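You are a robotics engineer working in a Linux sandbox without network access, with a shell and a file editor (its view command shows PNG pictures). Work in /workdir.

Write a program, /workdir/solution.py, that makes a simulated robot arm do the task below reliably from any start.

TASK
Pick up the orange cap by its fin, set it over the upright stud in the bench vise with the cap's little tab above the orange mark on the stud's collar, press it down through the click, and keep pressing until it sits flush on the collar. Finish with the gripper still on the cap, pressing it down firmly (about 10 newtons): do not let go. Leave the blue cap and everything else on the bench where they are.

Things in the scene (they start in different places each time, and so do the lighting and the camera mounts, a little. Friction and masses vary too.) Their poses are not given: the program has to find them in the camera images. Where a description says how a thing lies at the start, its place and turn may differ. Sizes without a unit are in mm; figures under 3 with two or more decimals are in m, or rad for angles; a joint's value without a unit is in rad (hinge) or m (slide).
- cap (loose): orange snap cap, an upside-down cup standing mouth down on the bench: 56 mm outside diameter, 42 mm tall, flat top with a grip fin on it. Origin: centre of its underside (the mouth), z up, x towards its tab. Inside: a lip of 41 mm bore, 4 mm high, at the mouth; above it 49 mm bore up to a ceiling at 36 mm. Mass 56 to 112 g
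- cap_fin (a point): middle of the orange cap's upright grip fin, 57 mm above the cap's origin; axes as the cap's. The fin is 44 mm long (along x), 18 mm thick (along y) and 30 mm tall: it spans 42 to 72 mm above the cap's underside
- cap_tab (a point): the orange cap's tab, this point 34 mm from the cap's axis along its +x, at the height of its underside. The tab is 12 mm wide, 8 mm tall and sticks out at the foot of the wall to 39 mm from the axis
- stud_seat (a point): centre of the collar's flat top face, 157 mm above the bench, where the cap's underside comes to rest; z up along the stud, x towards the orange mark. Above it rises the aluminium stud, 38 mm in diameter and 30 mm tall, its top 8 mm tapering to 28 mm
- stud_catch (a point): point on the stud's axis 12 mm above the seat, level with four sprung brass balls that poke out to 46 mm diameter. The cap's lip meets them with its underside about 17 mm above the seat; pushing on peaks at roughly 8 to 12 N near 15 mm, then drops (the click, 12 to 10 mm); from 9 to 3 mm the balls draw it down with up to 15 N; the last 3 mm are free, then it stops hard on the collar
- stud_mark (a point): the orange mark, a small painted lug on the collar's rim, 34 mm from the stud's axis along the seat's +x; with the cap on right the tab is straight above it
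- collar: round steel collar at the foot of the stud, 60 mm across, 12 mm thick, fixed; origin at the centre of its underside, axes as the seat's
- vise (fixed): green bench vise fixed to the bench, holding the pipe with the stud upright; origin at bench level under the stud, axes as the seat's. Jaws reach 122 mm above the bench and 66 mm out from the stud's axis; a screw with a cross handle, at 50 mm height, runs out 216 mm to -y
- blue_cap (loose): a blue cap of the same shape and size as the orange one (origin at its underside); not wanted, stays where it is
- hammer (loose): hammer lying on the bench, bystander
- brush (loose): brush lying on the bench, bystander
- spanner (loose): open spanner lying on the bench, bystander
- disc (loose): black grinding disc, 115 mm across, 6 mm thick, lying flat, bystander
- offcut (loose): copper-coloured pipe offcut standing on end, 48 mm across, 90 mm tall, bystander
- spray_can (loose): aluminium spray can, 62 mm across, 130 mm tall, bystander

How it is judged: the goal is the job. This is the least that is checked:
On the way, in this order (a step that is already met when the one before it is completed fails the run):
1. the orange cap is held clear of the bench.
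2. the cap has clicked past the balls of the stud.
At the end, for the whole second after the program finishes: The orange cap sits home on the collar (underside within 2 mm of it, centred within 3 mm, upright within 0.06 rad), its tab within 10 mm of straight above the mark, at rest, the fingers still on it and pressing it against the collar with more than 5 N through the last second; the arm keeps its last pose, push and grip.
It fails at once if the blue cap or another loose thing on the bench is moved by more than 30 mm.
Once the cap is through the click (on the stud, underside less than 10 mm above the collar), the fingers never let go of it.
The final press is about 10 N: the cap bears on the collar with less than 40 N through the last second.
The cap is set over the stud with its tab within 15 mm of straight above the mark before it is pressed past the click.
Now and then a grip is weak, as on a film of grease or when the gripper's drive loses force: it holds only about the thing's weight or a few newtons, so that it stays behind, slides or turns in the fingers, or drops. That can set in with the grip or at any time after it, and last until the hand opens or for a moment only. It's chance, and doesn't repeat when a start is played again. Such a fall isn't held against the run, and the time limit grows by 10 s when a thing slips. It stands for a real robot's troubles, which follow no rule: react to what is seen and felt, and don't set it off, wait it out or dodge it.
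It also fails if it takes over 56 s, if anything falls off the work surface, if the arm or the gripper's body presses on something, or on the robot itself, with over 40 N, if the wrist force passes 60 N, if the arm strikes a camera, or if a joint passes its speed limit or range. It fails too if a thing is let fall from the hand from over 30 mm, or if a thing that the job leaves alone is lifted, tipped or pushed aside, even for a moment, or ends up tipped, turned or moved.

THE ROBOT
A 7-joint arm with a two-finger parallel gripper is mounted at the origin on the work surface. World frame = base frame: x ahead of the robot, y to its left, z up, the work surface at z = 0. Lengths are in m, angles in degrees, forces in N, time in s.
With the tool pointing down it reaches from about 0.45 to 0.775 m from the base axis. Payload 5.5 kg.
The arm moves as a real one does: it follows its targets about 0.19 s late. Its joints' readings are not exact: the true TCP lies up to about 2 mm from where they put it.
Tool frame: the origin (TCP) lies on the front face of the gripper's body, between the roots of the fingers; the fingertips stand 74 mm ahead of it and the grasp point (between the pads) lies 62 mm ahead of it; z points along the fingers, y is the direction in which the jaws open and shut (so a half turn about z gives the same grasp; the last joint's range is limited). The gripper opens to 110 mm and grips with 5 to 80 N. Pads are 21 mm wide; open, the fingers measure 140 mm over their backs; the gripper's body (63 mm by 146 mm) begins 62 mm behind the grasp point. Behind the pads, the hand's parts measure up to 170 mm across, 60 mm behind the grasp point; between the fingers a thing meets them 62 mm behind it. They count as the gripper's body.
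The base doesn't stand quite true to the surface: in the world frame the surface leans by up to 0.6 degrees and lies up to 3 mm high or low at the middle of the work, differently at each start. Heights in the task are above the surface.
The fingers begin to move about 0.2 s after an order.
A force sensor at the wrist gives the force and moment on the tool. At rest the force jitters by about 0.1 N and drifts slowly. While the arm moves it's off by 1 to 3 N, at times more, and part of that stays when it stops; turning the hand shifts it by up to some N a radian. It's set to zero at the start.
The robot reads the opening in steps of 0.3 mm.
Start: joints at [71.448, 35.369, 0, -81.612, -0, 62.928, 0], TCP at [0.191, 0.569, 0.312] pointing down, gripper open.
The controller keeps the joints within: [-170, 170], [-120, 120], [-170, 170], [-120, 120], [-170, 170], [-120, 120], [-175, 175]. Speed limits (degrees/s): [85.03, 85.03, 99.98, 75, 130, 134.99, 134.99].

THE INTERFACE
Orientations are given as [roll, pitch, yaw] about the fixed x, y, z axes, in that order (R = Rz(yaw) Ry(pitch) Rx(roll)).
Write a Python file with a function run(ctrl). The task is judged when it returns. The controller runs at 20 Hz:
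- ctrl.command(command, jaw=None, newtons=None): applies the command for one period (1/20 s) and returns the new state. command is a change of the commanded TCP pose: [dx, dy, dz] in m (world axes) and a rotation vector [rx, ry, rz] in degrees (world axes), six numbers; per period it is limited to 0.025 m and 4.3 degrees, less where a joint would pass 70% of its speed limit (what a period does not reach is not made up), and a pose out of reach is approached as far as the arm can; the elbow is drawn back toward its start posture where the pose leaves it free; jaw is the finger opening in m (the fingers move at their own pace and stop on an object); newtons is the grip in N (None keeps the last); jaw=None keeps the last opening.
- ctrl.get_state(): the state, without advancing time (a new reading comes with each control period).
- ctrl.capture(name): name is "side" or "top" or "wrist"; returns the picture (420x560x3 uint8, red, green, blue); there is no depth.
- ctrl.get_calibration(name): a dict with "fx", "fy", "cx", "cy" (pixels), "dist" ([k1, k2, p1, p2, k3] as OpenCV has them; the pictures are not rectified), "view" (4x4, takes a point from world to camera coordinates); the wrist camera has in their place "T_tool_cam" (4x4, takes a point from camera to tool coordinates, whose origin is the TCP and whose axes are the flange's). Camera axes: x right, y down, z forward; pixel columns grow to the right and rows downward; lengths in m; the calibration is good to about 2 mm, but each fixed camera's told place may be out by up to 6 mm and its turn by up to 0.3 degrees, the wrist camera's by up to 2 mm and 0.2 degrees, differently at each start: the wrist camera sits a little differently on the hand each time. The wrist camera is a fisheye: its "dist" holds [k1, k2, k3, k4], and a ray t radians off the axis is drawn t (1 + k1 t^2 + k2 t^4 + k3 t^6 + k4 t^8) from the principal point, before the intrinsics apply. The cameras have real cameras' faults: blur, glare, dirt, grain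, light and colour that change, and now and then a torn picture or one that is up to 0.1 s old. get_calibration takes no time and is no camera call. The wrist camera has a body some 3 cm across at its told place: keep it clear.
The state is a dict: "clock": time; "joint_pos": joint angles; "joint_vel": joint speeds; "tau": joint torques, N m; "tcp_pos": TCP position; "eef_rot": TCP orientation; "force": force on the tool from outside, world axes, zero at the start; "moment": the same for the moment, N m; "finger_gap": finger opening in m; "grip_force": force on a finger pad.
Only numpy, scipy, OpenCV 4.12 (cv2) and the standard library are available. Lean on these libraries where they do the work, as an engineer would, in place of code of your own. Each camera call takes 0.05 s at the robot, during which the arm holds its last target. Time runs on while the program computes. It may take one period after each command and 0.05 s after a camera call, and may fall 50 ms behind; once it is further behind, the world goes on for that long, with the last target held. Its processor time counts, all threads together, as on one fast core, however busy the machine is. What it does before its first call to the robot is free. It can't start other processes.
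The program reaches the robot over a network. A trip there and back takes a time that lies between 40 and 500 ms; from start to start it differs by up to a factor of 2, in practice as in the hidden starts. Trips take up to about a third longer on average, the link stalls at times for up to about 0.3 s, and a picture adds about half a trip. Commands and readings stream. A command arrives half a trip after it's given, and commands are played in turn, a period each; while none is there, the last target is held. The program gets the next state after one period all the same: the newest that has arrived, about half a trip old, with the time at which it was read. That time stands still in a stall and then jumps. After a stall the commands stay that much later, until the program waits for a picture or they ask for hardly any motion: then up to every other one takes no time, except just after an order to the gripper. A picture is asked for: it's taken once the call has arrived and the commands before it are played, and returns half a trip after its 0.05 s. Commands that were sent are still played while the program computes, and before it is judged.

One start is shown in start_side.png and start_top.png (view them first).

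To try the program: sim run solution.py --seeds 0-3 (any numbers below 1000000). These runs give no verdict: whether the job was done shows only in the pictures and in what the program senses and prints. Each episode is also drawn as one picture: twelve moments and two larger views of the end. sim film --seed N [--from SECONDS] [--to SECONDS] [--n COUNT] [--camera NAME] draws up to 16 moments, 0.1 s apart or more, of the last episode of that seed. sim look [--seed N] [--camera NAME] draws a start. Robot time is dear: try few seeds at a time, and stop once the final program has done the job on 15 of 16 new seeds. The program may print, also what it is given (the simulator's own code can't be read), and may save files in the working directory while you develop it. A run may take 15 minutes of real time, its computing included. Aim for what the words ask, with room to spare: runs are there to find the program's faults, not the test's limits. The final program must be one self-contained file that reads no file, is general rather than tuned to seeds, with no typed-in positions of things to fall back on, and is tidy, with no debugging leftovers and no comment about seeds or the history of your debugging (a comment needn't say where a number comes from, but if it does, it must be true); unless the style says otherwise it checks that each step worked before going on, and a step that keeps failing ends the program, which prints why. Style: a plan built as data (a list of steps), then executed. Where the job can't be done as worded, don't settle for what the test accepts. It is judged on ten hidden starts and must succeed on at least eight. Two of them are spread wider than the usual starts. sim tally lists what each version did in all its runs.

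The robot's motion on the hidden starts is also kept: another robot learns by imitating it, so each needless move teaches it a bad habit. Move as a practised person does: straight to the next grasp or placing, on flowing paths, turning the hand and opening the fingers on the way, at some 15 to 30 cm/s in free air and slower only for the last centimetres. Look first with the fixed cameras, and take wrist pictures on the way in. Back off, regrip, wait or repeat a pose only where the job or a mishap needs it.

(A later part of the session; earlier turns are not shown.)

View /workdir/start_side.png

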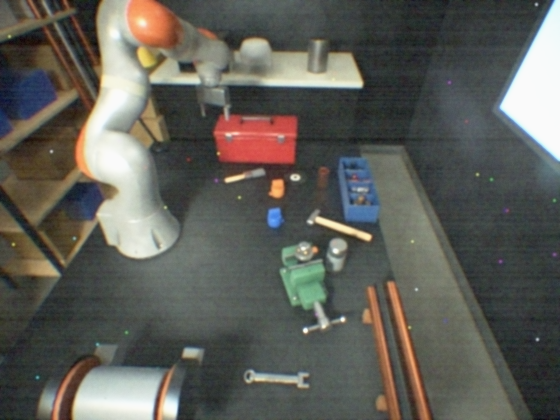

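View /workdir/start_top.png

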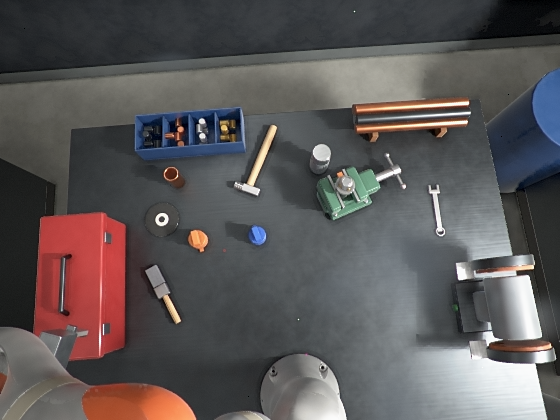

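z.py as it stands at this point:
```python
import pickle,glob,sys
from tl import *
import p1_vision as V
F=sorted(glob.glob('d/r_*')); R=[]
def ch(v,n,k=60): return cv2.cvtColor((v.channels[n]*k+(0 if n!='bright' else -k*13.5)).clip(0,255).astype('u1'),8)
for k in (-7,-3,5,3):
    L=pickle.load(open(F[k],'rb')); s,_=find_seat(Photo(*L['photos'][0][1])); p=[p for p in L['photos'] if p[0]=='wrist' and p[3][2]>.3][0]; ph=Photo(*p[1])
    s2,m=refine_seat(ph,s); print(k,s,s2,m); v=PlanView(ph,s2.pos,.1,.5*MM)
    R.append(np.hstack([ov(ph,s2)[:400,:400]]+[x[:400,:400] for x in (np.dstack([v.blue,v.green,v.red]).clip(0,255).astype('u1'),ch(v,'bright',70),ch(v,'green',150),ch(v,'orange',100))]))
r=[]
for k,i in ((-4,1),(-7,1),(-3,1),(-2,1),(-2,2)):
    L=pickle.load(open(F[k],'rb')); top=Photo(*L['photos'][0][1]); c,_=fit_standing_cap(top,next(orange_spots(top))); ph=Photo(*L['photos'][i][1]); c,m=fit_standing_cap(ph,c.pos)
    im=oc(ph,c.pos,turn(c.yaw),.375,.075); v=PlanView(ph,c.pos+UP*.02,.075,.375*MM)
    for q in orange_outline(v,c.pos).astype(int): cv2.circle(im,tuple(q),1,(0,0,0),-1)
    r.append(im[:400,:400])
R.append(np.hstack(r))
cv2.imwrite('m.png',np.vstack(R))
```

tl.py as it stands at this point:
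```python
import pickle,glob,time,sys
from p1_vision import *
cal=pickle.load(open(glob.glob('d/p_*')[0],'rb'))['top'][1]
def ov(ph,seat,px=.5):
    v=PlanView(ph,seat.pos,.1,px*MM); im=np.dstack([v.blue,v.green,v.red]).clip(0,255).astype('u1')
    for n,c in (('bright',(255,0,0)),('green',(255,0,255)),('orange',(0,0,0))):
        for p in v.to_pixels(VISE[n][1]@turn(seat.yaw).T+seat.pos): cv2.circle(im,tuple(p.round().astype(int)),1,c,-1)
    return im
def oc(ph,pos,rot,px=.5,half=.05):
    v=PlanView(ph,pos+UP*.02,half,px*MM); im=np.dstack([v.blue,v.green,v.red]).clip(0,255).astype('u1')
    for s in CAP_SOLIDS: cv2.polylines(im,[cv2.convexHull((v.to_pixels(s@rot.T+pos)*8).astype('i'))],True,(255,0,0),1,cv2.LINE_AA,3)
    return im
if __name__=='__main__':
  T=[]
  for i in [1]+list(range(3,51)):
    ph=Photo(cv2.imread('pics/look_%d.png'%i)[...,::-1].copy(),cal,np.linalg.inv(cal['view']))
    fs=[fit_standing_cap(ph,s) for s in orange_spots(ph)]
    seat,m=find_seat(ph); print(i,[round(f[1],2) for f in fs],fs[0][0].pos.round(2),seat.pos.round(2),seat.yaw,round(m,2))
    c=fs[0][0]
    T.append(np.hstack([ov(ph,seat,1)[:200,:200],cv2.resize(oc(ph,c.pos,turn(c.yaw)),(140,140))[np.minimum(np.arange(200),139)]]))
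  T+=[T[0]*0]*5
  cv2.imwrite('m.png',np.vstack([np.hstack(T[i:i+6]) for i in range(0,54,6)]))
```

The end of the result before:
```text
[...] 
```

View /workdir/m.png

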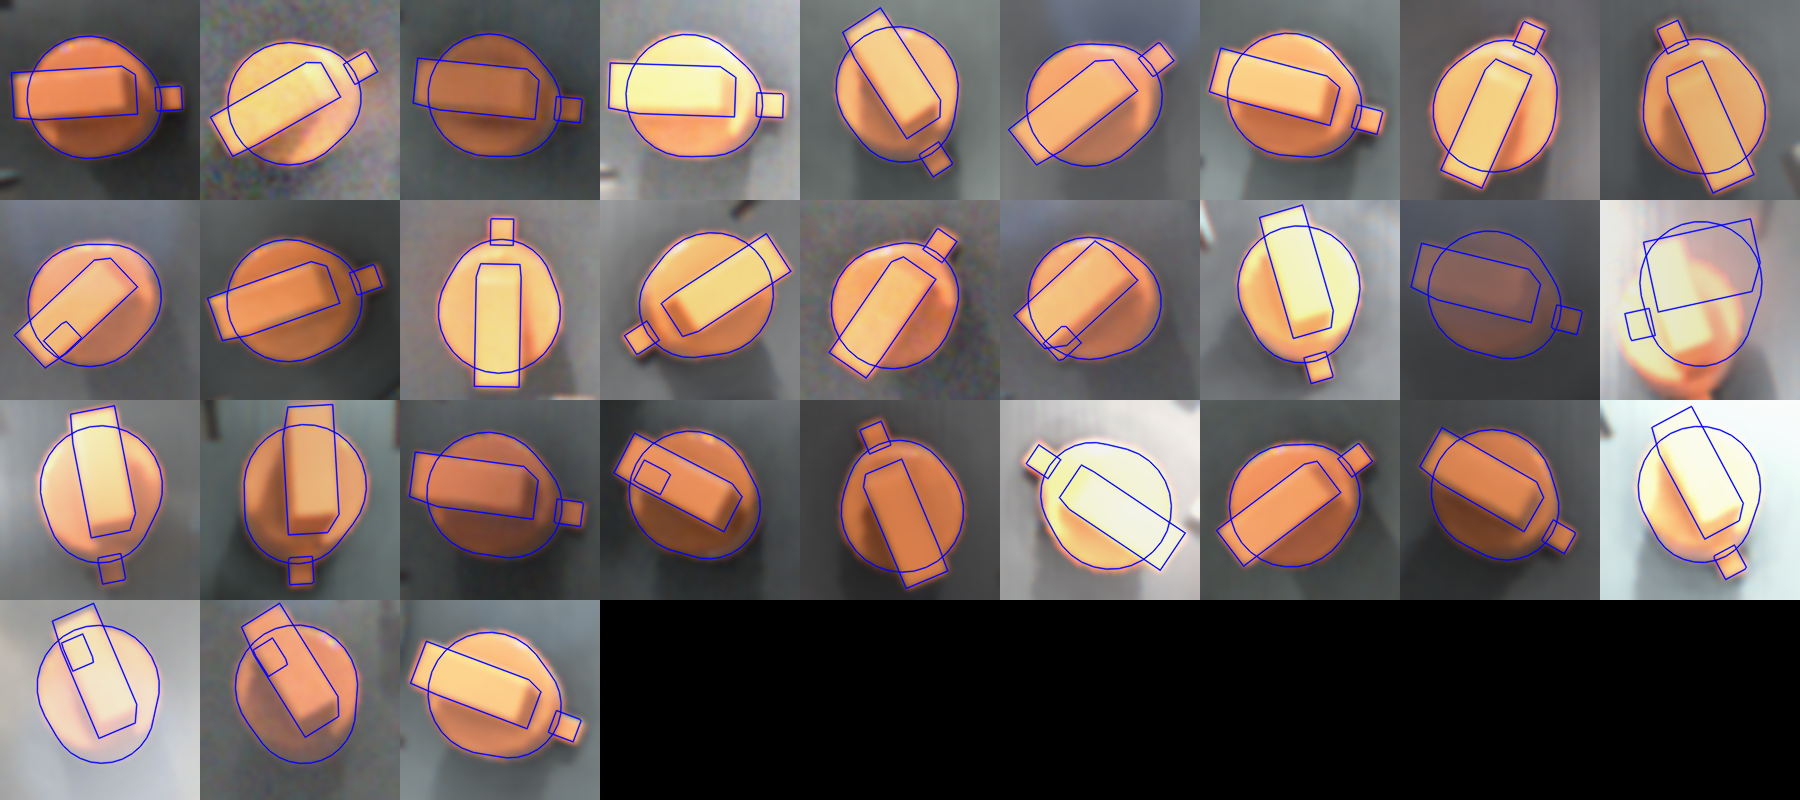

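```bash
cd /workdir; cat > z.py <<'E'
import pickle,glob,sys
from tl import *
F=sorted(glob.glob('d/r_*')); R=[]
for k in (17,26,27,1):
    L=pickle.load(open(F[k],'rb')); top=Photo(*L['photos'][0][1]); c,_=fit_standing_cap(top,next(orange_spots(top))); ph=Photo(*L['photos'][1][1]); v=PlanView(ph,c.pos+UP*.021,.075,.7*MM)
    o=v.orange()/np.sqrt(v.red+20); print(np.percentile(o,(40,96)))
    o2=np.minimum(v.orange(),5*(v.green-v.blue)+10)/np.sqrt(v.red+20)
    g=lambda a: cv2.cvtColor(a.clip(0,255).astype('u1'),8)
    R.append(np.hstack([np.dstack([v.blue,v.green,v.red]).clip(0,255).astype('u1'),g(o*30+30),g(o2*30+30)]+[g(orange_patch(v,c.pos,l)[0]*255) for l in (.5,.35,.15)]))
    print([fit_cap_outline(v,*orange_patch(v,c.pos+UP*.02,l),0)[0] for l in (.5,.35,.15)])
cv2.imwrite('m.png',np.vstack(R))
E
python3 z.py
```

View /workdir/m.png

```text
[-0.08136638  5.78598051]
[np.float64(1.925713228614793), np.float64(1.797214651194791), np.float64(1.7124603563067147)]
[-0.88805777  6.60042362]
[np.float64(1.670611311649043), np.float64(1.515858955314234), np.float64(0.5366171886366149)]
[0.00728518 3.63317289]
[np.float64(1.5338592241068083), np.float64(0.995279078262694), np.float64(2.3262076696172356)]
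[-0.15813124  7.19846745]
[np.float64(0.48855923576569776), np.float64(0.7493745750112611), np.float64(1.8689777644172219)]
```

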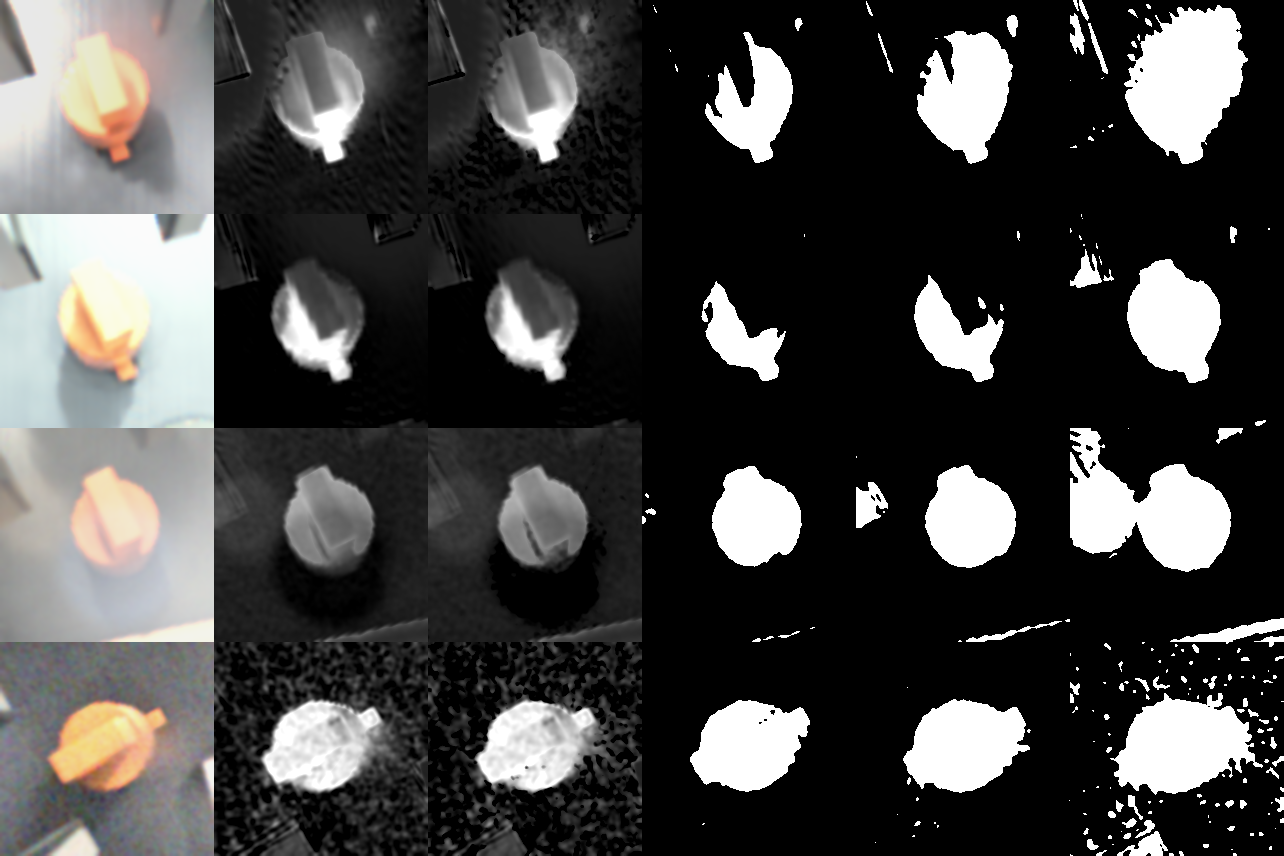

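```bash
cd /workdir; cp p1_vision.py old_vision.py; cat > newcap.py <<'E'
from old_vision import *
def cap_outline(view, pose):
    """Edge model of a cap's silhouette, as the view's camera sees it at about this pose."""
    rot, rims = turn(pose.yaw), []
    for solid in CAP_SOLIDS:
        corners = view.to_pixels(solid @ rot.T + pose.pos).astype(np.float32)
        order = cv2.convexHull(corners, returnPoints=False)[:, 0]
        order = np.append(order, order[0])
        sides = np.diff(corners[order], axis=0)
        lengths = np.hypot(*sides.T) + 1e-6
        normals = np.c_[sides[:, 1], -sides[:, 0], 0 * lengths] / lengths[:, None]
        run = np.r_[0, np.cumsum(lengths)]
        along = np.arange(0.5, run[-1], 2.2 * MM / view.pixel)
        points = np.column_stack([np.interp(along, run, column) for column in solid[order].T])
        rims.append((points, normals[np.searchsorted(run, along) - 1], corners[order[:-1]], normals[:, :2]))
    edges = []
    for points, normals, _, _ in rims:
        beside = view.to_pixels((points @ rot.T + pose.pos) + 1.5 * MM * normals)
        free = np.all([(beside @ outward.T - (hull * outward).sum(1)).max(1) > 0 for _, _, hull, outward in rims], axis=0)
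        edges.append(("warm", 1.0, points[free], normals[free] @ rot))
    return edge_model(edges)

def fit_cap(photo, near):
    view = PlanView(photo, near + UP * CAP_HEIGHT / 2, 85 * MM, 0.8 * MM)
    def fit(guess, stages):
        return fit_model(view, cap_outline(view, guess), guess, stages)
    centre = fit_model(view, edge_model([("warm", 1.0, *arc(CAP_RADIUS, CAP_HEIGHT / 2, range(0, 360, 10)))]), Pose(near, 0.0), ((21, 3, 0, 1),))[0].pos
    rough = sorted((fit(Pose(centre, yaw), ((6, 1.5, 0, 1),)) for yaw in range(0, 360, 12)), key=lambda f: -f[1])
    fine = [fit(Pose(pose.pos,pose.yaw+d), ((1.5, 0.5, 0, 1),)) for pose, _ in rough[:3] for d in (-4,0,4)]
    return max(fine, key=lambda f: f[1])
E
cat > tb.py <<'E'
import pickle,glob,sys
from tl import *
import old_vision as O
from newcap import fit_cap
np.set_printoptions(precision=1,suppress=True)
F=sorted(glob.glob('d/r_*')); T=[]
for k,f in enumerate(F):
    L=pickle.load(open(f,'rb')); P=L['photos']; top=Photo(*P[0][1]); sp=list(orange_spots(top)); c,m=O.fit_standing_cap(top,sp[0]); n,nm=fit_cap(top,sp[0])
    ph=Photo(*[p for p in P if p[0]=='wrist'][0][1]); c2,m2=O.fit_standing_cap(ph,c.pos); t=time.time(); n2,nm2=fit_cap(ph,c.pos); t=time.time()-t
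    T.append(oc(ph,n2.pos,turn(n2.yaw))[:200,:200])
    print(k,'top %.2f'%nm,[round(float(fit_cap(top,s)[1]),2) for s in sp[1:]],(n.pos-c.pos)[:2]*1e3,'new %.0f old %.0f'%(wrap(n.yaw-n2.yaw),wrap(c.yaw-n2.yaw)),'| wrist %.2f'%nm2,(n2.pos-c2.pos)[:2]*1e3,'%.0f'%wrap(n2.yaw-c2.yaw),'%.3f'%t)
T+=[T[0]*0]*(-len(T)%9)
cv2.imwrite('m.png',np.vstack([np.hstack(T[i:i+9]) for i in range(0,len(T),9)]))
for f in F:
    L=pickle.load(open(f,'rb'))
    if len(L['photos'])>7:
      for p in L['photos'][2:]:
        if p[2]['finger_gap']>.03:
          ph=Photo(*p[1]); print(f[-8:],p[0],[(s[:2].round(2).tolist(),round(float(fit_cap(ph,s)[1]),2)) for s in orange_spots(ph)])
o=[]
for i in [1]+list(range(3,51)):
    ph=Photo(cv2.imread('pics/look_%d.png'%i)[...,::-1].copy(),cal,np.linalg.inv(cal['view'])); s=next(orange_spots(ph)); n,m=fit_cap(ph,s); o.append((i,round(float(m),2),round(wrap(n.yaw-O.fit_standing_cap(ph,s)[0].yaw))))
print(o)
E
python3 tb.py
```

View /workdir/m.png

```text
0 top 0.44 [0.31, 0.46] [9.7 2.4] new 148 old 1 | wrist 0.81 [ 0.2 -0.2] -1 0.025
1 top 0.56 [0.67, 0.5] [-2.6  3.5] new 108 old 62 | wrist 0.42 [-8.2  2.3] -66 0.025
2 top 0.77 [0.68, 0.47] [ 2.6 -0.5] new 96 old -1 | wrist 0.80 [ 0.1 -0.1] -2 0.024
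3 top 0.73 [0.4, 0.26] [1.1 0.9] new -180 old 179 | wrist 0.45 [-4.2 -0.1] -178 0.025
4 top 0.72 [0.54, 0.5] [3.7 1.2] new 12 old 5 | wrist 0.78 [ 0.2 -0.1] -1 0.025
5 top 0.73 [0.42, 0.59] [ 1.  -1.3] new 108 old 1 | wrist 0.77 [ 0.2 -0.6] -2 0.024
6 top 0.73 [0.54, 0.71] [ 2.  -0.6] new -124 old -179 | wrist 0.67 [-3.2 -0.1] 177 0.024
7 top 0.70 [0.31, 0.49] [-1.2  5.9] new 116 old 65 | wrist 0.35 [-4.9  7.6] -70 0.025
8 top 0.70 [0.49, 0.31] [3.  1.7] new -164 old 3 | wrist 0.66 [ 0.4 -0. ] -2 0.024
9 top 0.52 [0.65, 0.45] [7.8 5.9] new 40 old 2 | wrist 0.75 [-0.5 -1.3] -5 0.024
10 top 0.62 [0.42, 0.56] [3.  3.8] new -24 old 2 | wrist 0.76 [-0.1 -0.6] -1 0.024
11 top 0.47 [0.41, 0.46] [4.  1.9] new -120 old -114 | wrist 0.36 [-7.5 10.4] 113 0.024
12 top 0.73 [0.46, 0.39] [0.9 0.6] new 176 old 174 | wrist 0.65 [-0.2 -1.7] -175 0.024
13 top 0.73 [0.54, 0.31] [ 2.5 -0.4] new -4 old -1 | wrist 0.67 [-0.9 -0.6] -1 0.024
14 top 0.52 [0.65, 0.45] [7.8 5.9] new 40 old 2 | wrist 0.75 [-0.9 -1.5] -5 0.024
15 top 0.51 [0.62, 0.46] [-0.7  8.3] new 32 old -136 | wrist 0.57 [ 1.2 -0.8] 134 0.024
16 top 0.63 [0.69, 0.5] [6.1 3.8] new -172 old 11 | wrist 0.66 [-0.3 -0.8] -2 0.023
17 top 0.72 [0.57, 0.57] [1.1 0.9] new 112 old 109 | wrist 0.39 [-9.2 21.3] 156 0.025
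18 top 0.59 [0.6, 0.63] [0.9 9.7] new -36 old 177 | wrist 0.61 [-1.  -2.3] -179 0.024
19 top 0.76 [0.55, 0.26] [0.2 1.1] new 12 old 1 | wrist 0.74 [0.2 0. ] 1 0.024
20 top 0.77 [0.41, 0.49] [ 1.6 -0.9] new 8 old 2 | wrist 0.77 [1.  0.2] 0 0.023
21 top 0.74 [0.36, 0.36] [2.3 1.1] new -4 old 3 | wrist 0.75 [0.5 0.7] -3 0.024
22 top 0.63 [0.7, 0.52] [3.  5.8] new -172 old -170 | wrist 0.64 [-0.4  4.1] 169 0.025
23 top 0.73 [0.37, 0.63] [1.9 0.7] new -180 old 9 | wrist 0.33 [-0.1  4.8] -10 0.025
24 top 0.74 [0.55, 0.36] [1.4 2.7] new 0 old 0 | wrist 0.77 [-0.3 -0.5] 1 0.025
25 top 0.75 [0.46, 0.32] [ 2.7 -0.5] new 16 old 4 | wrist 0.77 [ 0.3 -0.4] -2 0.025
26 top 0.76 [0.43, 0.5] [0.9 1.2] new 12 old 9 | wrist 0.46 [-0.4  0.2] 2 0.024
27 top 0.73 [0.3, 0.35] [-0.3 -2.3] new 160 old -3 | wrist 0.58 [0.6 0.4] -3 0.025
28 top 0.73 [0.49, 0.58] [2.4 4.4] new 0 old 2 | wrist 0.70 [ 0.4 -1.2] -2 0.025
29 top 0.74 [0.5, 0.68] [2.  4.2] new -172 old -173 | wrist 0.66 [-0.7 -2.8] 171 0.026
4597.pkl wrist [([0.34, 0.25], 0.53), ([0.93, 0.17], 0.4), ([0.34, 0.36], 0.11)]
4597.pkl top [([0.89, 0.19], 0.55), ([0.21, 0.05], 0.49), ([0.88, 0.36], 0.54)]
4597.pkl side [([0.34, 0.25], 0.41), ([0.86, 0.07], 0.26), ([0.69, 0.11], 0.19)]
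4597.pkl wrist [([0.34, 0.25], 0.51), ([0.93, 0.17], 0.42), ([0.35, 0.37], 0.14)]
4597.pkl top [([0.89, 0.19], 0.55), ([0.21, 0.04], 0.45), ([0.88, 0.36], 0.57)]
4597.pkl side [([0.34, 0.25], 0.43), ([0.85, 0.07], 0.27), ([0.0, -0.55], 0.37)]
4597.pkl wrist [([0.34, 0.25], 0.52), ([0.9, -0.48], 0.22), ([0.35, 0.36], 0.19)]
4597.pkl top [([0.21, 0.03], 0.49), ([0.89, 0.19], 0.55), ([0.88, 0.36], 0.54)]
4597.pkl side [([0.34, 0.25], 0.45), ([0.85, 0.07], 0.26), ([0.0, -0.55], 0.33)]
2984.pkl wrist [([0.79, 0.35], 0.3), ([0.52, 0.34], 0.44), ([0.96, 0.33], 0.2)]
2984.pkl wrist [([0.79, 0.35], 0.27), ([0.52, 0.34], 0.46), ([0.96, 0.33], 0.2)]
2984.pkl top [([0.85, -0.32], 0.43), ([0.42, 0.26], 0.54), ([0.93, -0.32], 0.32)]
2984.pkl side [([0.51, 0.32], 0.35), ([0.01, -0.55], 0.41), ([0.19, 0.55], 0.34)]
2984.pkl wrist [([0.79, 0.35], 0.28), ([0.52, 0.34], 0.46), ([0.96, 0.33], 0.2)]
2984.pkl top [([0.85, -0.32], 0.44), ([0.42, 0.26], 0.54), ([0.93, -0.32], 0.32)]
2984.pkl side [([0.51, 0.32], 0.39), ([0.01, -0.55], 0.41), ([0.51, 0.38], 0.33)]
2984.pkl wrist [([0.52, 0.35], 0.29), ([0.71, 0.36], 0.2), ([0.98, 0.35], 0.14)]
2984.pkl wrist [([0.78, 0.35], 0.3), ([0.51, 0.34], 0.46), ([0.95, 0.33], 0.22)]
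2984.pkl wrist [([0.78, 0.35], 0.3), ([0.51, 0.34], 0.51), ([0.95, 0.33], 0.19)]
2984.pkl wrist [([0.78, 0.35], 0.28), ([0.51, 0.34], 0.5), ([0.96, 0.33], 0.24)]
2984.pkl top [([0.46, 0.18], 0.55), ([0.93, -0.32], 0.32), ([0.85, -0.32], 0.44)]
2984.pkl side [([0.51, 0.32], 0.33), ([0.0, -0.55], 0.39), ([0.71, 0.46], 0.37)]
2984.pkl wrist [([0.5, 0.33], 0.47), ([0.89, 0.34], 0.34), ([0.72, 0.36], 0.66)]
2984.pkl wrist [([0.5, 0.33], 0.45), ([0.89, 0.34], 0.24), ([0.72, 0.36], 0.63)]
7248.pkl wrist [([0.62, 0.04], 0.75), ([0.93, 0.19], 0.33), ([0.29, 0.43], 0.07)]
[(1, 0.74, 135), (3, 0.73, 5), (4, 0.75, 5), (5, 0.45, 128), (6, 0.57, -83), (7, 0.69, -169), (8, 0.71, 17), (9, 0.47, 81), (10, 0.74, 84), (11, 0.69, -5), (12, 0.64, 19), (13, 0.75, -109), (14, 0.64, 9), (15, 0.72, -1), (16, 0.57, 146), (17, 0.73, 10), (18, 0.64, 170), (19, 0.77, 9), (20, 0.78, -3), (21, 0.6, -50), (22, 0.77, 7), (23, 0.77, 2), (24, 0.72, 174), (25, 0.75, 3), (26, 0.72, -11), (27, 0.74, -4), (28, 0.73, -2), (29, 0.68, 42), (30, 0.68, 4), (31, 0.74, 6), (32, 0.76, -4), (33, 0.79, 17), (34, 0.69, 8), (35, 0.71, 87), (36, 0.69, -10), (37, 0.51, 168), (38, 0.59, -49), (39, 0.8, 1), (40, 0.72, -113), (41, 0.72, -175), (42, 0.71, -1), (43, 0.66, -137), (44, 0.73, 5), (45, 0.48, -104), (46, 0.78, -13), (47, 0.76, 3), (48, 0.68, -2), (49, 0.69, -6), (50, 0.75, -9)]
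```

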